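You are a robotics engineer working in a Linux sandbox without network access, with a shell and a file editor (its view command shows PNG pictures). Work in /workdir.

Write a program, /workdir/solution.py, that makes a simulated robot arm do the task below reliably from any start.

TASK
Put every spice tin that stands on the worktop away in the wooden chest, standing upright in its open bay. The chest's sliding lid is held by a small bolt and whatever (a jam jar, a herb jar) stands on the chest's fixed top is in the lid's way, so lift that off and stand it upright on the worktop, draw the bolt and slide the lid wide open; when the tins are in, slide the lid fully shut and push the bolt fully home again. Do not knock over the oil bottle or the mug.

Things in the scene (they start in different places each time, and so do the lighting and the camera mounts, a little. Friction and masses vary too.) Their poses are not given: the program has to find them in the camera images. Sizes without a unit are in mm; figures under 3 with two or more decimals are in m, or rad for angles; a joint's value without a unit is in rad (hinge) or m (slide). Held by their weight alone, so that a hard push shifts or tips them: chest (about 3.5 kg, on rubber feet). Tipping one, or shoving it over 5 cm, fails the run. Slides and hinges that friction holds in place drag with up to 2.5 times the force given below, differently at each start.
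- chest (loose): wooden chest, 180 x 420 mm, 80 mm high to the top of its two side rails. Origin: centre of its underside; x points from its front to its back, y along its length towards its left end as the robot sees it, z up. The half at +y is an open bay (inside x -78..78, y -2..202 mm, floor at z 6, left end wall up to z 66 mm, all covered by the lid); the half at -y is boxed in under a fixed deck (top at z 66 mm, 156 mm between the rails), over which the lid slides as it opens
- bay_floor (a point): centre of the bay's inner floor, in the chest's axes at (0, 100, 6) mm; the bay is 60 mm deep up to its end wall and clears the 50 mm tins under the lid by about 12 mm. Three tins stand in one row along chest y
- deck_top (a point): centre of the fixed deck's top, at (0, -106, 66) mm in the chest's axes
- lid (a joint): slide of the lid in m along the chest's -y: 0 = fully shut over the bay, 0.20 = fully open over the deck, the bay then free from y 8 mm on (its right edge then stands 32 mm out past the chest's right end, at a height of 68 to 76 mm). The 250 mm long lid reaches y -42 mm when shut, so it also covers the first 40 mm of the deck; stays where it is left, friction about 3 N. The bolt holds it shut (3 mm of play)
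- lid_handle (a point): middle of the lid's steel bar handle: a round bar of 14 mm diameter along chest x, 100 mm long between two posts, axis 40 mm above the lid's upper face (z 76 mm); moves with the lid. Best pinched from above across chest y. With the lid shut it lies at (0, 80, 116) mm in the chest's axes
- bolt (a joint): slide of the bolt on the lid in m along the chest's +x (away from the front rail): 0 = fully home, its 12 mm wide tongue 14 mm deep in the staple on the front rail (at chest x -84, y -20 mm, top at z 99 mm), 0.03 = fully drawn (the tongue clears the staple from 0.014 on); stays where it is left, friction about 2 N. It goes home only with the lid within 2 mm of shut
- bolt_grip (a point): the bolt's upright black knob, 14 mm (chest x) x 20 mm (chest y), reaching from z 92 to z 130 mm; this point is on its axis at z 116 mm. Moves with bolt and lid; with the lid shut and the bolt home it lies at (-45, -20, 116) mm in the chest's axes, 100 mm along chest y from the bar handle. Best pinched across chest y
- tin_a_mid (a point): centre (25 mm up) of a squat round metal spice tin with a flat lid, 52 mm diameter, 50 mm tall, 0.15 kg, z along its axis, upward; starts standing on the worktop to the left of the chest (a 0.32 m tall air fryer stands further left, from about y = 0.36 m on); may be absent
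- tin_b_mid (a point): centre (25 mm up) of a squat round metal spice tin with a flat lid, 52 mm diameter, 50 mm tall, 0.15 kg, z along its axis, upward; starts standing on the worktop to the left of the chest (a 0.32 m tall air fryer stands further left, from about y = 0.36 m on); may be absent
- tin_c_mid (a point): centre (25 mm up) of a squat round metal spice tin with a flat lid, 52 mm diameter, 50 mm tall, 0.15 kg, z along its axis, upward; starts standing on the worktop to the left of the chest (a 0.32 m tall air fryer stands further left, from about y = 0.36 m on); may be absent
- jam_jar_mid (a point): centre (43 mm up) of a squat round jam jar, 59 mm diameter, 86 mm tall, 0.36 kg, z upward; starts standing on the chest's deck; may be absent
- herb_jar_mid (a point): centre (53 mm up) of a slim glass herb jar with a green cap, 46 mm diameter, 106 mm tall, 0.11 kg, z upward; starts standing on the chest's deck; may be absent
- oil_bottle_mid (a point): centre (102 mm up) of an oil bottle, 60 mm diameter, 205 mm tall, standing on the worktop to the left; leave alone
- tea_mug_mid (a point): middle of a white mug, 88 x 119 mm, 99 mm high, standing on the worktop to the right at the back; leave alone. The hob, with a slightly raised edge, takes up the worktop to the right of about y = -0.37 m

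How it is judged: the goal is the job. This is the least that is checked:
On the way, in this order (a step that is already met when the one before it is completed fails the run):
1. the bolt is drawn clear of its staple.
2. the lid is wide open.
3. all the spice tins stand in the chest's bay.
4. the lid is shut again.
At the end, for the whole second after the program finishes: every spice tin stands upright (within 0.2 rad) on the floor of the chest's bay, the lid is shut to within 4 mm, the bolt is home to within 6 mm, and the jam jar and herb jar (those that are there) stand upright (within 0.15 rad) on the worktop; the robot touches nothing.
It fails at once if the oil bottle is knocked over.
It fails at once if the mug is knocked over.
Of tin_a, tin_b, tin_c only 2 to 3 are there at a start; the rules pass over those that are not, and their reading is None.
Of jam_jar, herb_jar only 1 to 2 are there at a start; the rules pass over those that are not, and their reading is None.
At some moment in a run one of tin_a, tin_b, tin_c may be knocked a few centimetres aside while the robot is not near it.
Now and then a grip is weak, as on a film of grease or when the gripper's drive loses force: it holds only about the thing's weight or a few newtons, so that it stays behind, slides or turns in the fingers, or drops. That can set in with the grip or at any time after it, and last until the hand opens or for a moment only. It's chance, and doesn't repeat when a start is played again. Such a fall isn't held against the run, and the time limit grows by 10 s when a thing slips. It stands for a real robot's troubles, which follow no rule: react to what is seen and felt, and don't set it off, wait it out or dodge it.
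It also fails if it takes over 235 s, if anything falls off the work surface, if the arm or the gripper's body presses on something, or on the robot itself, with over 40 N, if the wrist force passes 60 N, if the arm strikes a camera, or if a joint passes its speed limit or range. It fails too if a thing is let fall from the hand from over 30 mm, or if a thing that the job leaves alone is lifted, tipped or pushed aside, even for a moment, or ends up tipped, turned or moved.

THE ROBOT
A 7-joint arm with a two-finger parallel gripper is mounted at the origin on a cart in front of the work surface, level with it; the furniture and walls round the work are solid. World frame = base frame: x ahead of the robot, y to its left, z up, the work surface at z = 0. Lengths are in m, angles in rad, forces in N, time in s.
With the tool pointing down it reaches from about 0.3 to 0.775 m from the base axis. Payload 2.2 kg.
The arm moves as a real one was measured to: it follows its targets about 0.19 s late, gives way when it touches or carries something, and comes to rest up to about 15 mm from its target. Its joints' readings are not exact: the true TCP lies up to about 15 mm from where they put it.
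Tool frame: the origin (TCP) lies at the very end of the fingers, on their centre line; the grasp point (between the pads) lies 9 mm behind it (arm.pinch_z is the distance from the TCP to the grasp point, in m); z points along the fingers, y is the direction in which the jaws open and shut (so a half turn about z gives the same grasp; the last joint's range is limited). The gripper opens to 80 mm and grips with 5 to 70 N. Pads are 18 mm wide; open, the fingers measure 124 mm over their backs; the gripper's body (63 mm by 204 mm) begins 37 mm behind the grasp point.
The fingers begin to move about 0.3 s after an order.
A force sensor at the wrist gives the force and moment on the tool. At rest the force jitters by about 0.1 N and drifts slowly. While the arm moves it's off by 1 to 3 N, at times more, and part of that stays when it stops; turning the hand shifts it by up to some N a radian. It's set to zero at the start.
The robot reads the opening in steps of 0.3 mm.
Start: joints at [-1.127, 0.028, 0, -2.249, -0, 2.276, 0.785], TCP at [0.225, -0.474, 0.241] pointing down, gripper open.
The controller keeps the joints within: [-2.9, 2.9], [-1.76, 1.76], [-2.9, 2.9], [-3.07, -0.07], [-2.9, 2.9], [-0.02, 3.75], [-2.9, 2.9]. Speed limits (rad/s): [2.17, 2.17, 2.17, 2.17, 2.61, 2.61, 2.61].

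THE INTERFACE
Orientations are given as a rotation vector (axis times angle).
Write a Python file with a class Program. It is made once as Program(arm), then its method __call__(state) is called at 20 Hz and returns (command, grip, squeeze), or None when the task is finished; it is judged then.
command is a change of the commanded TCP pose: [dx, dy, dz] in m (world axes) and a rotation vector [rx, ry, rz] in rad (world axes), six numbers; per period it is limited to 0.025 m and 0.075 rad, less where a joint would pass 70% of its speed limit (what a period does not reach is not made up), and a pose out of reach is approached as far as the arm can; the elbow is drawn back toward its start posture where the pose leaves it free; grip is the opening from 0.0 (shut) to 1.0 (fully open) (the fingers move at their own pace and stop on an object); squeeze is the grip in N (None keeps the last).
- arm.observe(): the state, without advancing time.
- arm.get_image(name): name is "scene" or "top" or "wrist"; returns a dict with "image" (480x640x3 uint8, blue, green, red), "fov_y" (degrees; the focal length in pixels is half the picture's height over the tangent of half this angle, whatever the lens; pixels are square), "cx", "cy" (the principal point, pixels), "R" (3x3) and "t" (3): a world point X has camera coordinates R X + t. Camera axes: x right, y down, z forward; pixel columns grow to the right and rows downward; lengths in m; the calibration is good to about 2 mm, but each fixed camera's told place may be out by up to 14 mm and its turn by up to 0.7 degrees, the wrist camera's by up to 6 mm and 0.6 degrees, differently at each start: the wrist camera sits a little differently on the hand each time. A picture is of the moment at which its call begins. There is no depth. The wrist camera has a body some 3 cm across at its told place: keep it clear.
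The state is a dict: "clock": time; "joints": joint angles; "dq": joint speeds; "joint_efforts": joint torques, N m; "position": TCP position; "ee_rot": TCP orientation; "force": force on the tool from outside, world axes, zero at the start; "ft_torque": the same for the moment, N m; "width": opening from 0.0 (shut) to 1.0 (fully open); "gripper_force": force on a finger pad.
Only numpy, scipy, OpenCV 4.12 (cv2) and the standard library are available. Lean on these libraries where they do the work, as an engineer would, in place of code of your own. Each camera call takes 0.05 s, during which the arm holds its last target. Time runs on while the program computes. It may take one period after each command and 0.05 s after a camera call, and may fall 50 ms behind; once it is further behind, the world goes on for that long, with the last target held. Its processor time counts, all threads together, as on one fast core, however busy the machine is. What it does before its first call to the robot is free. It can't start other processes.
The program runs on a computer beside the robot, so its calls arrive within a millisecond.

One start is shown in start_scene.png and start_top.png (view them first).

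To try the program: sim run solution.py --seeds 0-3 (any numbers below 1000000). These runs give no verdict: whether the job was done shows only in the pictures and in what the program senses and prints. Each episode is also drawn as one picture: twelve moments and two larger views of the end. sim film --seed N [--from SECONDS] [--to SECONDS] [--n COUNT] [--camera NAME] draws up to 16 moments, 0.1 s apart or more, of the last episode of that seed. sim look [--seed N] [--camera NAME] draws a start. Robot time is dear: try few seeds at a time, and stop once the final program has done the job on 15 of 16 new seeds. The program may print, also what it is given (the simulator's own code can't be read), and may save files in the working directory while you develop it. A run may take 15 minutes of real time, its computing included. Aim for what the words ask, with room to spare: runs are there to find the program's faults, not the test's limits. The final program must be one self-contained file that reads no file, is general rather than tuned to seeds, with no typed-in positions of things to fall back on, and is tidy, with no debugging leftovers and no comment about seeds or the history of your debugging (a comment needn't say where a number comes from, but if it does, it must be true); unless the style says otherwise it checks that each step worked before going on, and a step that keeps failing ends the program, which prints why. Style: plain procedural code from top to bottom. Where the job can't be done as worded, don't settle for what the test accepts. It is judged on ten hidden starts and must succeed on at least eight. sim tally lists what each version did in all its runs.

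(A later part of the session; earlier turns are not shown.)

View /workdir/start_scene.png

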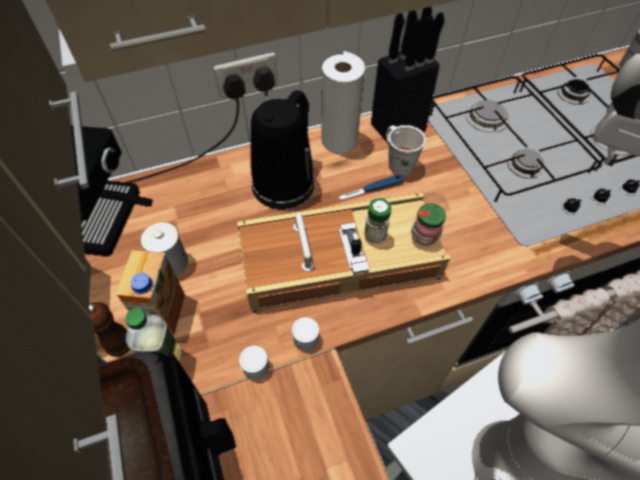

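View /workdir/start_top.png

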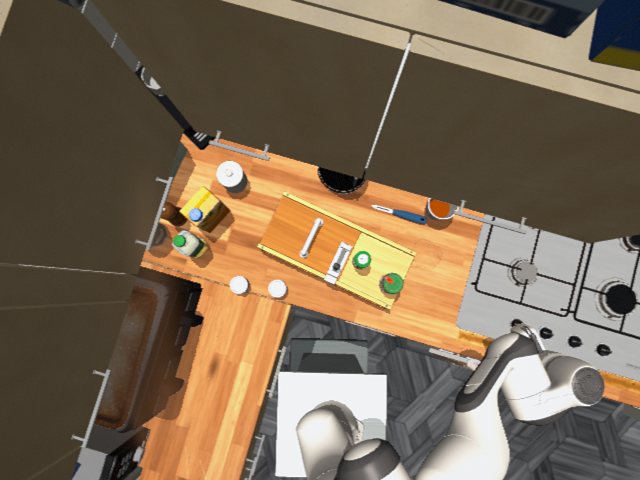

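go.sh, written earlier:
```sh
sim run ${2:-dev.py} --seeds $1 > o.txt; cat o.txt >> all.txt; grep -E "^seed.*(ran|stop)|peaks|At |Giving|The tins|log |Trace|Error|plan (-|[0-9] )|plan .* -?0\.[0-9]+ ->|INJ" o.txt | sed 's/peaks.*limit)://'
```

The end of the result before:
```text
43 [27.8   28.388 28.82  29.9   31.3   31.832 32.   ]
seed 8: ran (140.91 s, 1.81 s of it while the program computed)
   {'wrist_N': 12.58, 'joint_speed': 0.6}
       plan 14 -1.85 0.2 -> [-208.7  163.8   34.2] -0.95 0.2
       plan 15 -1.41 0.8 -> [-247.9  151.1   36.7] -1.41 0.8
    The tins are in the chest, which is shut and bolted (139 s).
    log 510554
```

```bash
cd /workdir && md5sum solution.py && sh go.sh 200-203 solution.py; cat o.txt
```

```text
18ce7f1ae9638483f16021ff935e6e12  solution.py
seed 200: ran (126.69 s, 1.64 s of it while the program computed)
   {'wrist_N': 11.96, 'joint_speed': 0.61}
    The tins are in the chest, which is shut and bolted (125 s).
seed 201: ran (90.03 s, 0.88 s of it while the program computed)
   {'wrist_N': 9.82, 'joint_speed': 0.6}
    The tins are in the chest, which is shut and bolted (89 s).
seed 202: ran (125.42 s, 1.22 s of it while the program computed)
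   {'wrist_N': 11.36, 'joint_speed': 0.6}
    The tins are in the chest, which is shut and bolted (124 s).
seed 203: ran (114.17 s, 1.27 s of it while the program computed)
   {'wrist_N': 12.06, 'joint_speed': 0.6}
    The tins are in the chest, which is shut and bolted (113 s).
seed 200: ran (126.69 s, 1.64 s of it while the program computed)
  peaks (forces smoothed over 0.04 s; joint_speed as a share of its limit): {'wrist_N': 11.96, 'joint_speed': 0.61}
  printed:
    The tins are in the chest, which is shut and bolted (125 s).
seed 201: ran (90.03 s, 0.88 s of it while the program computed)
  peaks (forces smoothed over 0.04 s; joint_speed as a share of its limit): {'wrist_N': 9.82, 'joint_speed': 0.6}
  printed:
    The tins are in the chest, which is shut and bolted (89 s).
seed 202: ran (125.42 s, 1.22 s of it while the program computed)
  peaks (forces smoothed over 0.04 s; joint_speed as a share of its limit): {'wrist_N': 11.36, 'joint_speed': 0.6}
  printed:
    The tins are in the chest, which is shut and bolted (124 s).
seed 203: ran (114.17 s, 1.27 s of it while the program computed)
  peaks (forces smoothed over 0.04 s; joint_speed as a share of its limit): {'wrist_N': 12.06, 'joint_speed': 0.6}
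  printed:
    The tins are in the chest, which is shut and bolted (113 s).
seed 200 drawn, picture: /workdir/pics/film_99_200.png
seed 201 drawn, picture: /workdir/pics/film_99_201.png
seed 202 drawn, picture: /workdir/pics/film_99_202.png
seed 203 drawn, picture: /workdir/pics/film_99_203.png
4 run
```

View /workdir/pics/film_99_200.png

View /workdir/pics/film_99_201.png

View /workdir/pics/film_99_202.png

View /workdir/pics/film_99_203.png

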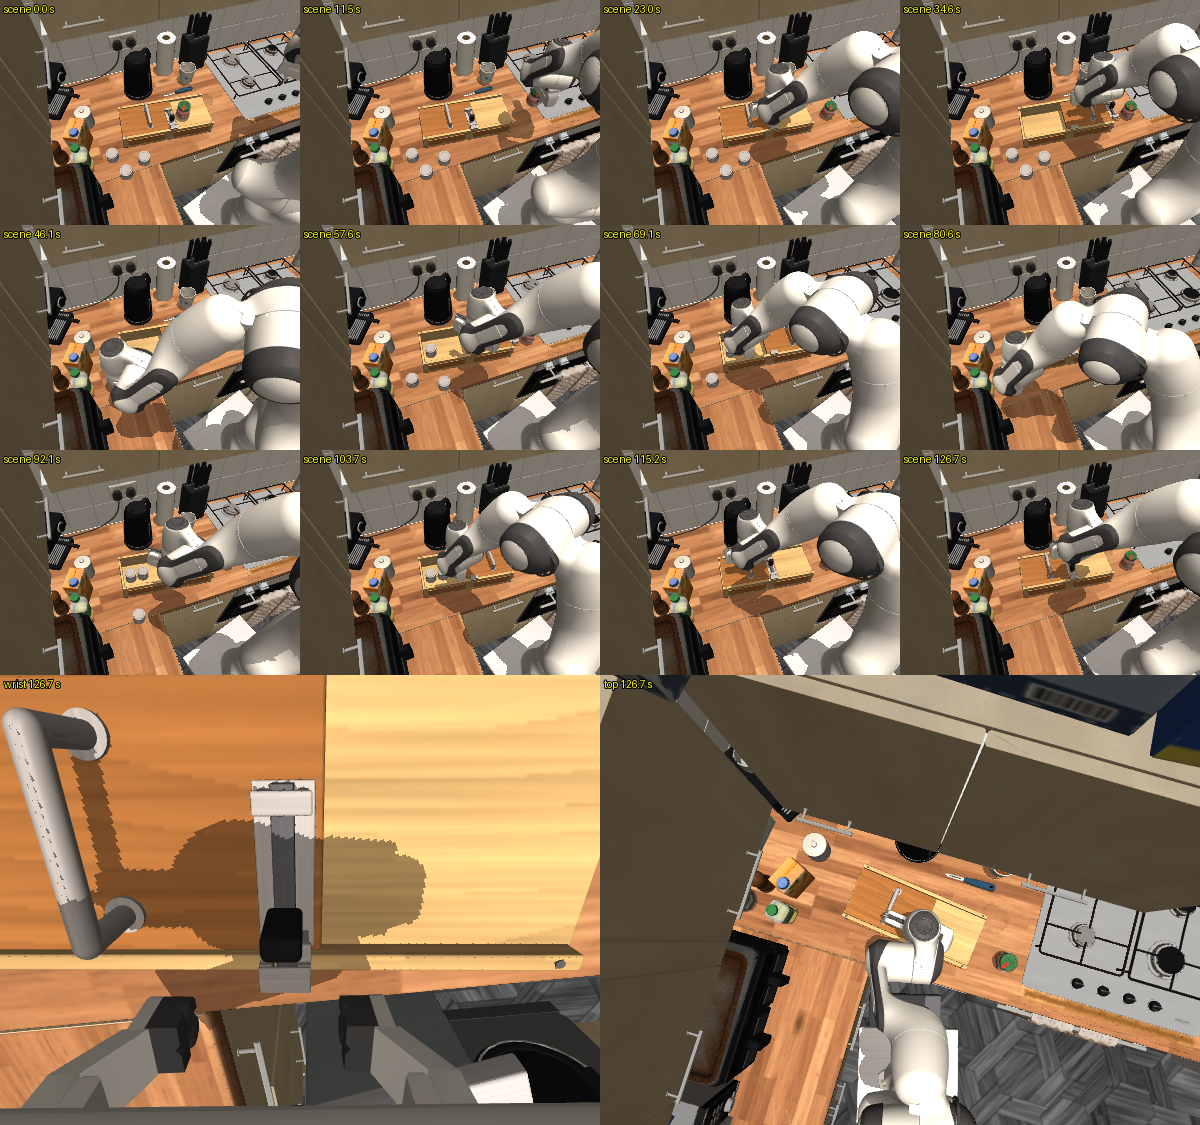

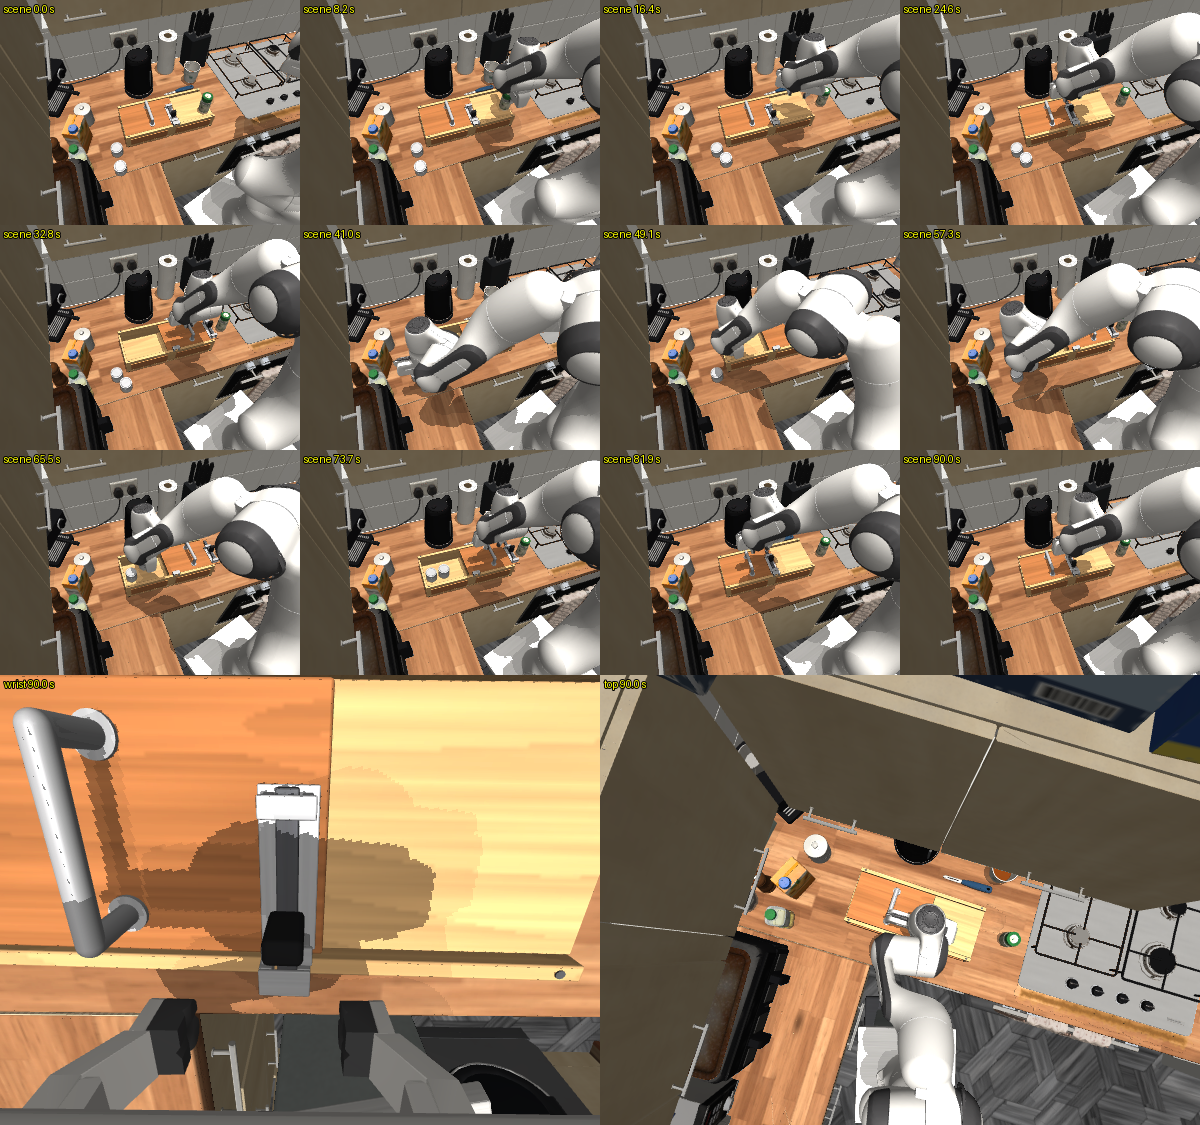

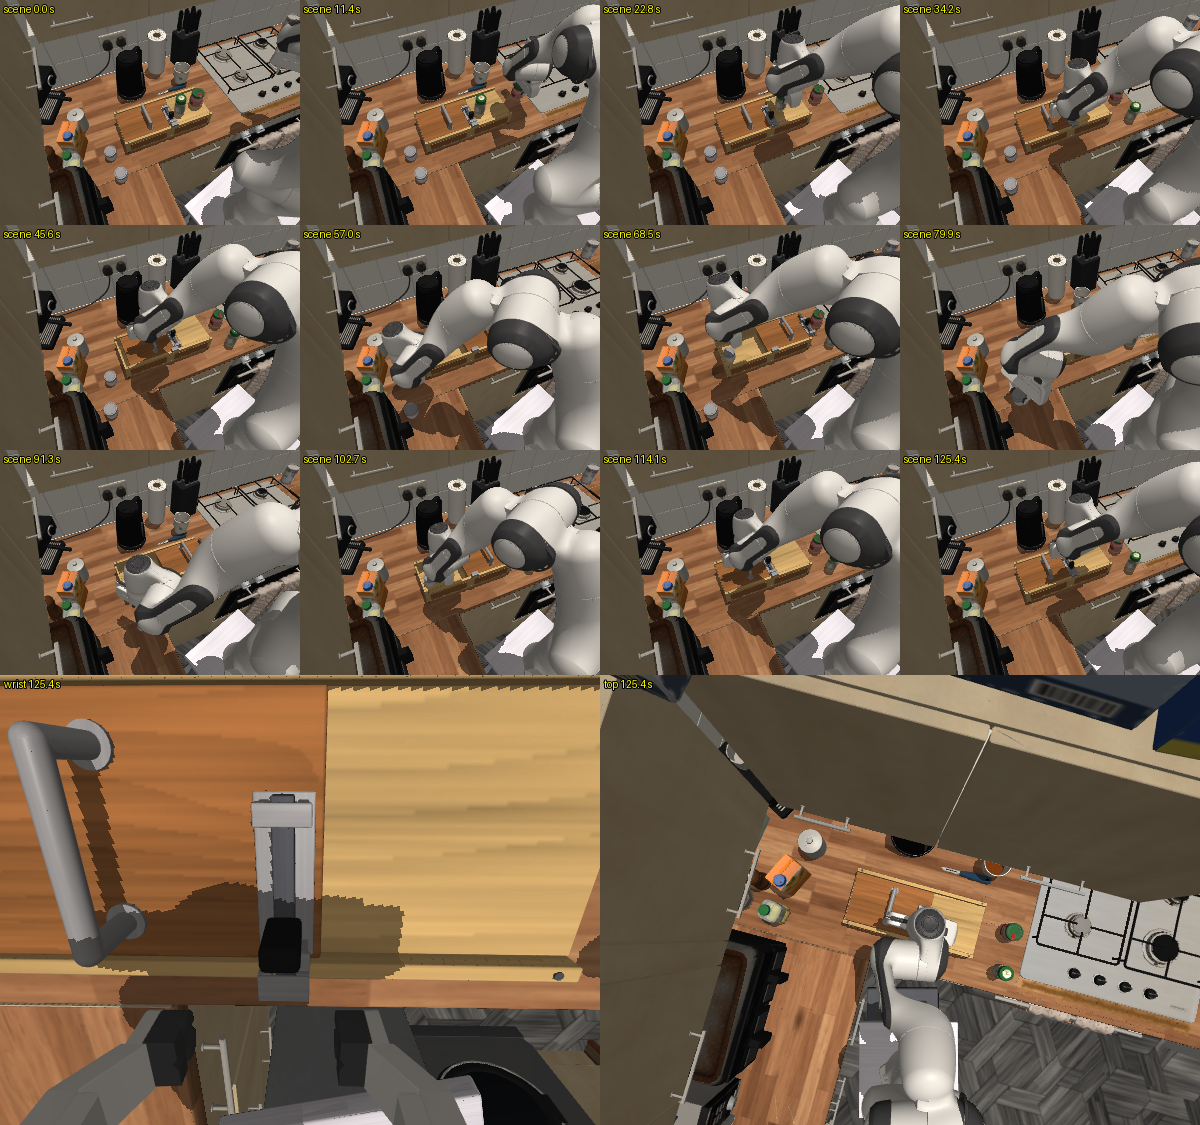

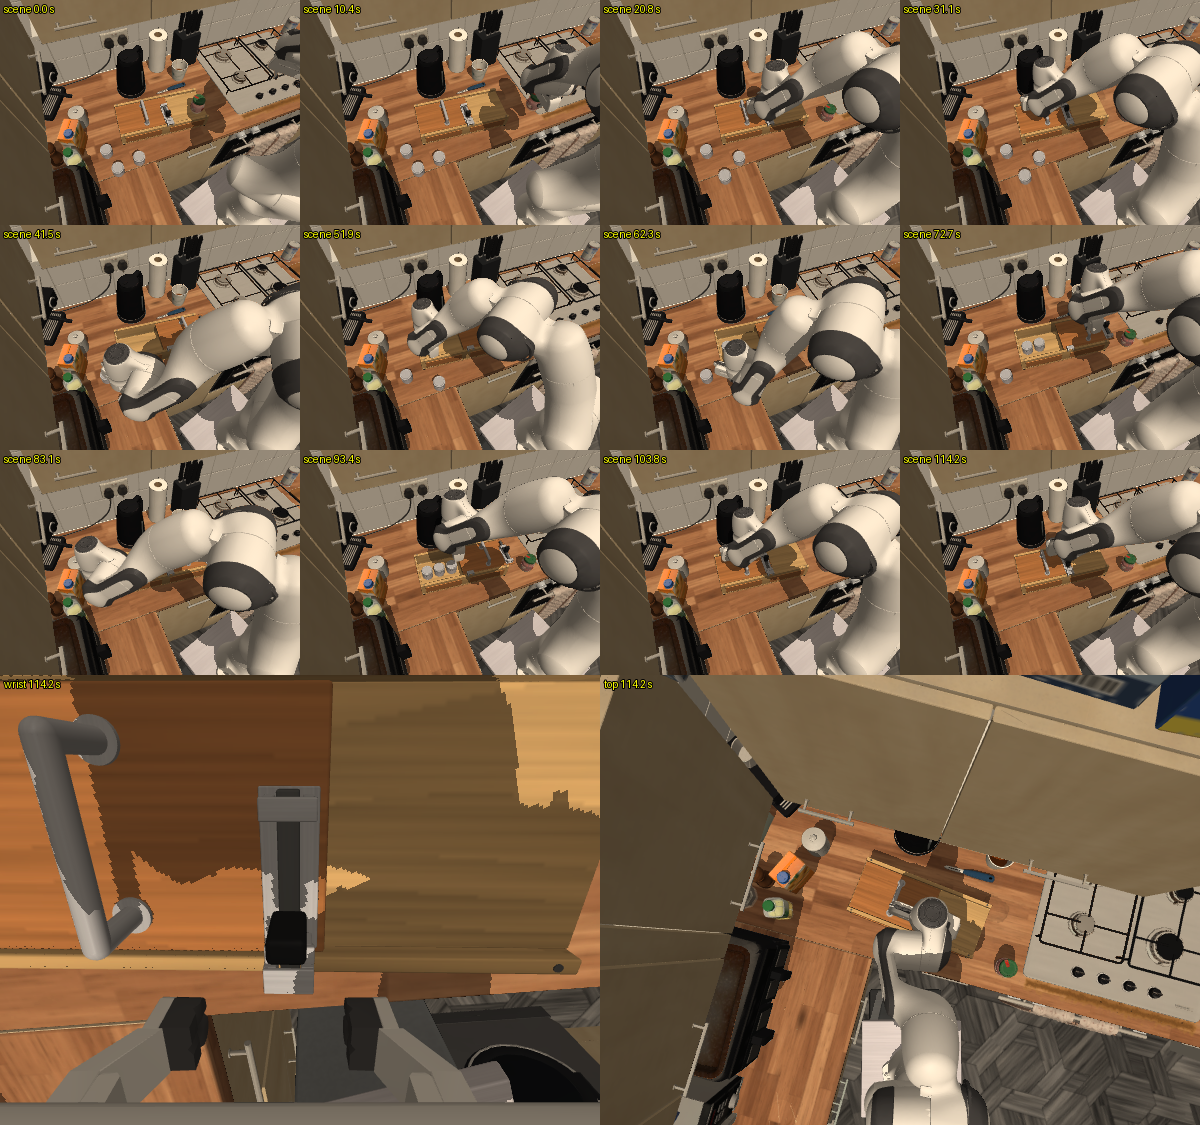

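```bash
cd /workdir && sh go.sh 204-209 solution.py; grep drawn o.txt
```

```text
seed 204: ran (130.18 s, 1.28 s of it while the program computed)
   {'wrist_N': 12.79, 'joint_speed': 0.6}
    The tins are in the chest, which is shut and bolted (129 s).
seed 205: ran (109.17 s, 1.32 s of it while the program computed)
   {'wrist_N': 10.92, 'joint_speed': 0.61}
    The tins are in the chest, which is shut and bolted (108 s).
seed 206: ran (109.29 s, 1.29 s of it while the program computed)
   {'wrist_N': 10.53, 'joint_speed': 0.61}
    The tins are in the chest, which is shut and bolted (108 s).
seed 207: ran (116.61 s, 0.86 s of it while the program computed)
   {'wrist_N': 11.25, 'joint_speed': 0.6}
    At 8 s the grip on the herb jar went weak; trying again.
    The tins are in the chest, which is shut and bolted (115 s).
seed 208: ran (112.59 s, 1.29 s of it while the program computed)
   {'wrist_N': 11.21, 'joint_speed': 0.61}
    The tins are in the chest, which is shut and bolted (111 s).
seed 209: ran (91.22 s, 1.77 s of it while the program computed)
   {'wrist_N': 22.86, 'joint_speed': 0.5}
    At 26 s the hand bumped into something; trying again.
    At 44 s the jam jar has moved; trying again.
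    At 58 s the jam jar has moved; trying again.
    At 72 s the jam jar has moved; trying again.
    At 85 s the jam jar has moved; trying again.
    Giving up at 90 s: the jam jar could not be stood on the worktop
seed 204 drawn, picture: /workdir/pics/film_105_204.png
seed 205 drawn, picture: /workdir/pics/film_105_205.png
seed 206 drawn, picture: /workdir/pics/film_105_206.png
seed 207 drawn, picture: /workdir/pics/film_105_207.png
seed 208 drawn, picture: /workdir/pics/film_105_208.png
seed 209 drawn, picture: /workdir/pics/film_105_209.png
```

View /workdir/pics/film_105_209.png

```bash
cd /workdir && sim film --seed 209 --from 18 --to 30 --n 16 --camera wrist
```

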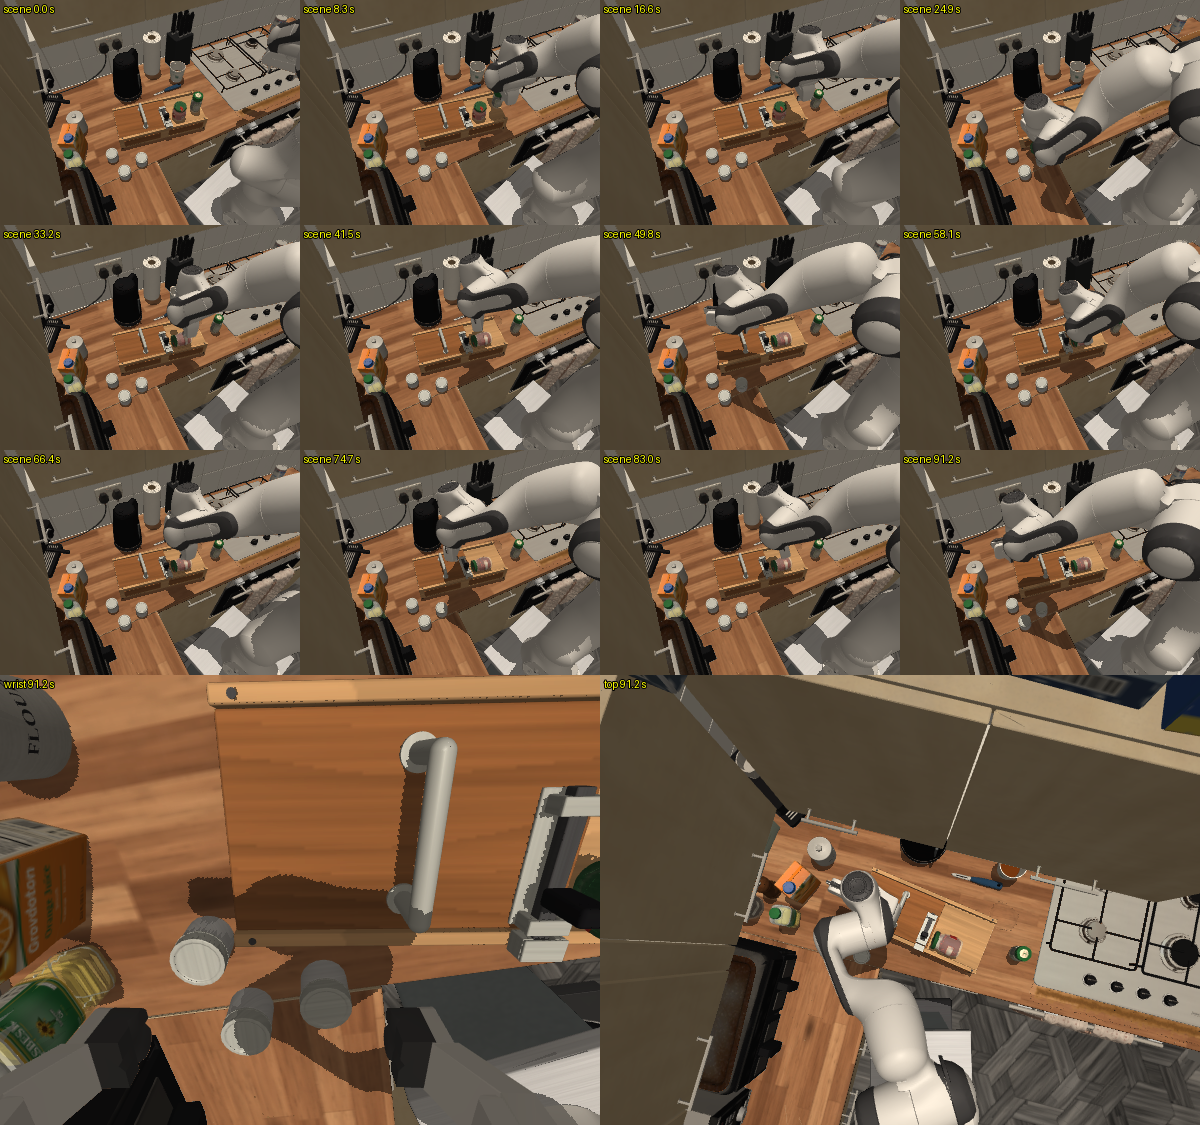

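```text
picture: /workdir/pics/part_3_209.png
```

View /workdir/pics/part_3_209.png

```bash
cd /workdir && sim film --seed 209 --from 18 --to 30 --n 12 --camera top; cat devtail.py; ls
```

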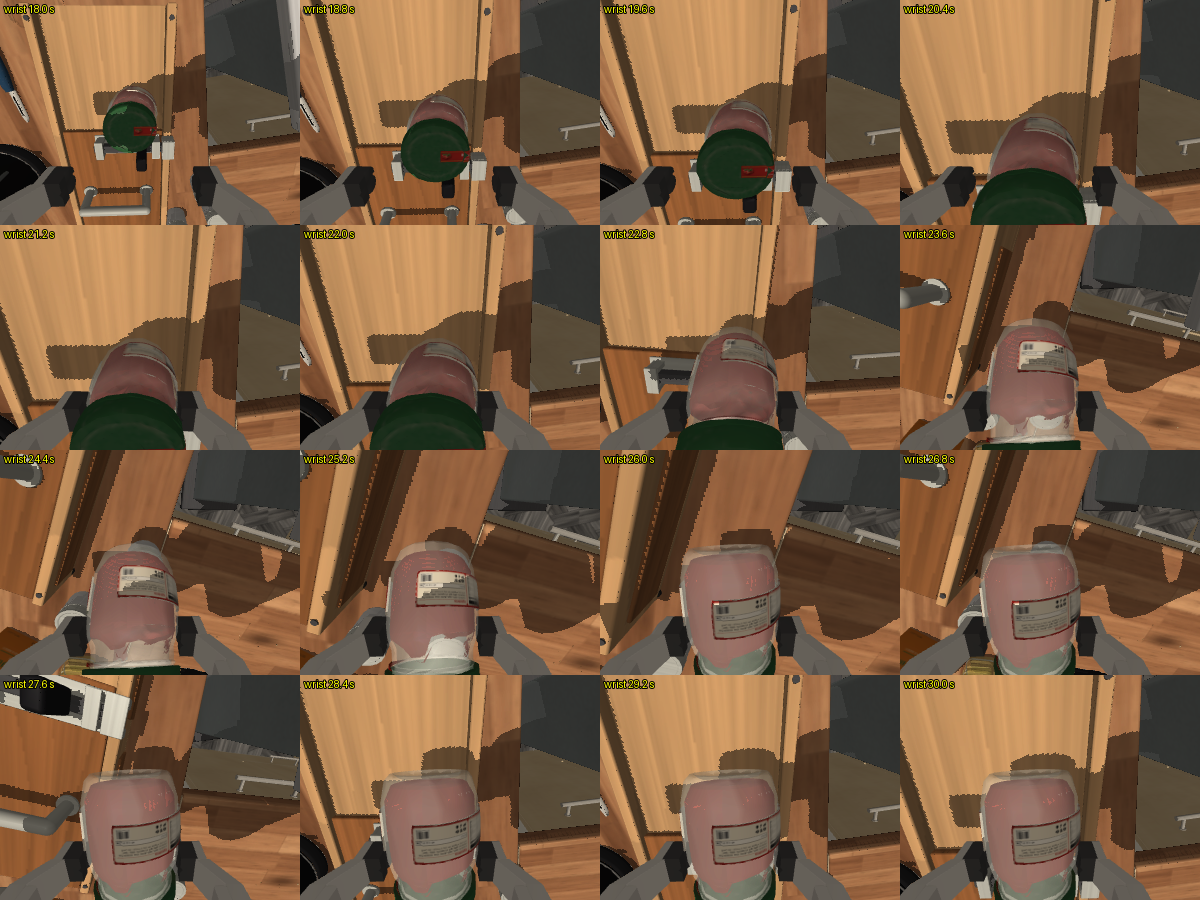

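```text
picture: /workdir/pics/part_4_209.png


import pickle as _pk
np.set_printoptions(precision=1,suppress=True,linewidth=200)
_P=Program
class _Arm:
    def __init__(s,a):s.a=a;s.pics=[];s.pinch_z=a.pinch_z;s.st=None
    def observe(s):return s.a.observe()
    def get_image(s,n):
        c=s.a.get_image(n);s.pics.append((n,s.st,c));return c
class Program:
    def __init__(s,arm):s.arm=_Arm(arm);s.p=_P(s.arm);s.log=[]
    def __call__(s,st):
        s.arm.st=st
        try:r=s.p(st)
        except Exception:
            import traceback;print(traceback.format_exc());r=None
        g=s.p.steps;w=[]
        while g is not None and hasattr(g,'gi_code'):w.append(g.gi_code.co_name);g=g.gi_yieldfrom
        rig=s.p.rig;s.log.append((st,rig.pose.position.copy(),rig.sent[0].copy(),rig.opening,'/'.join(w[1:-1])))
        if st['clock']>232:r=None
        if r is None:
            k=int(abs([c for n,_,c in s.arm.pics if n=='top'][0]['t'][0])*1e7)
            _pk.dump((s.log,s.arm.pics),open('data/run_%d.pkl'%k,'wb'));print('log',k)
        return r
a.png
a653386.png
a722678.png
a771619.png
all.txt
b.png
c.png
data
dev.py
devinj.py
devtail.py
e.py
ed.py
explore.py
go.sh
grab.py
ident.py
inj.py
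mk.sh
mkinj.sh
o.txt
p1.py
p2.py
p3.py
p9.py
pics
scene_all.png
showlog.py
showpics.py
solution.py
start_scene.png
start_top.png
t1.py
t10.py
t11.py
t12.py
t13.py
t14.py
t2.py
t3.py
t4.py
t5.py
t6.py
t7.py
t8.py
t9.py
top_all.png
touch.py
util.py
vis.py
weak.py
```

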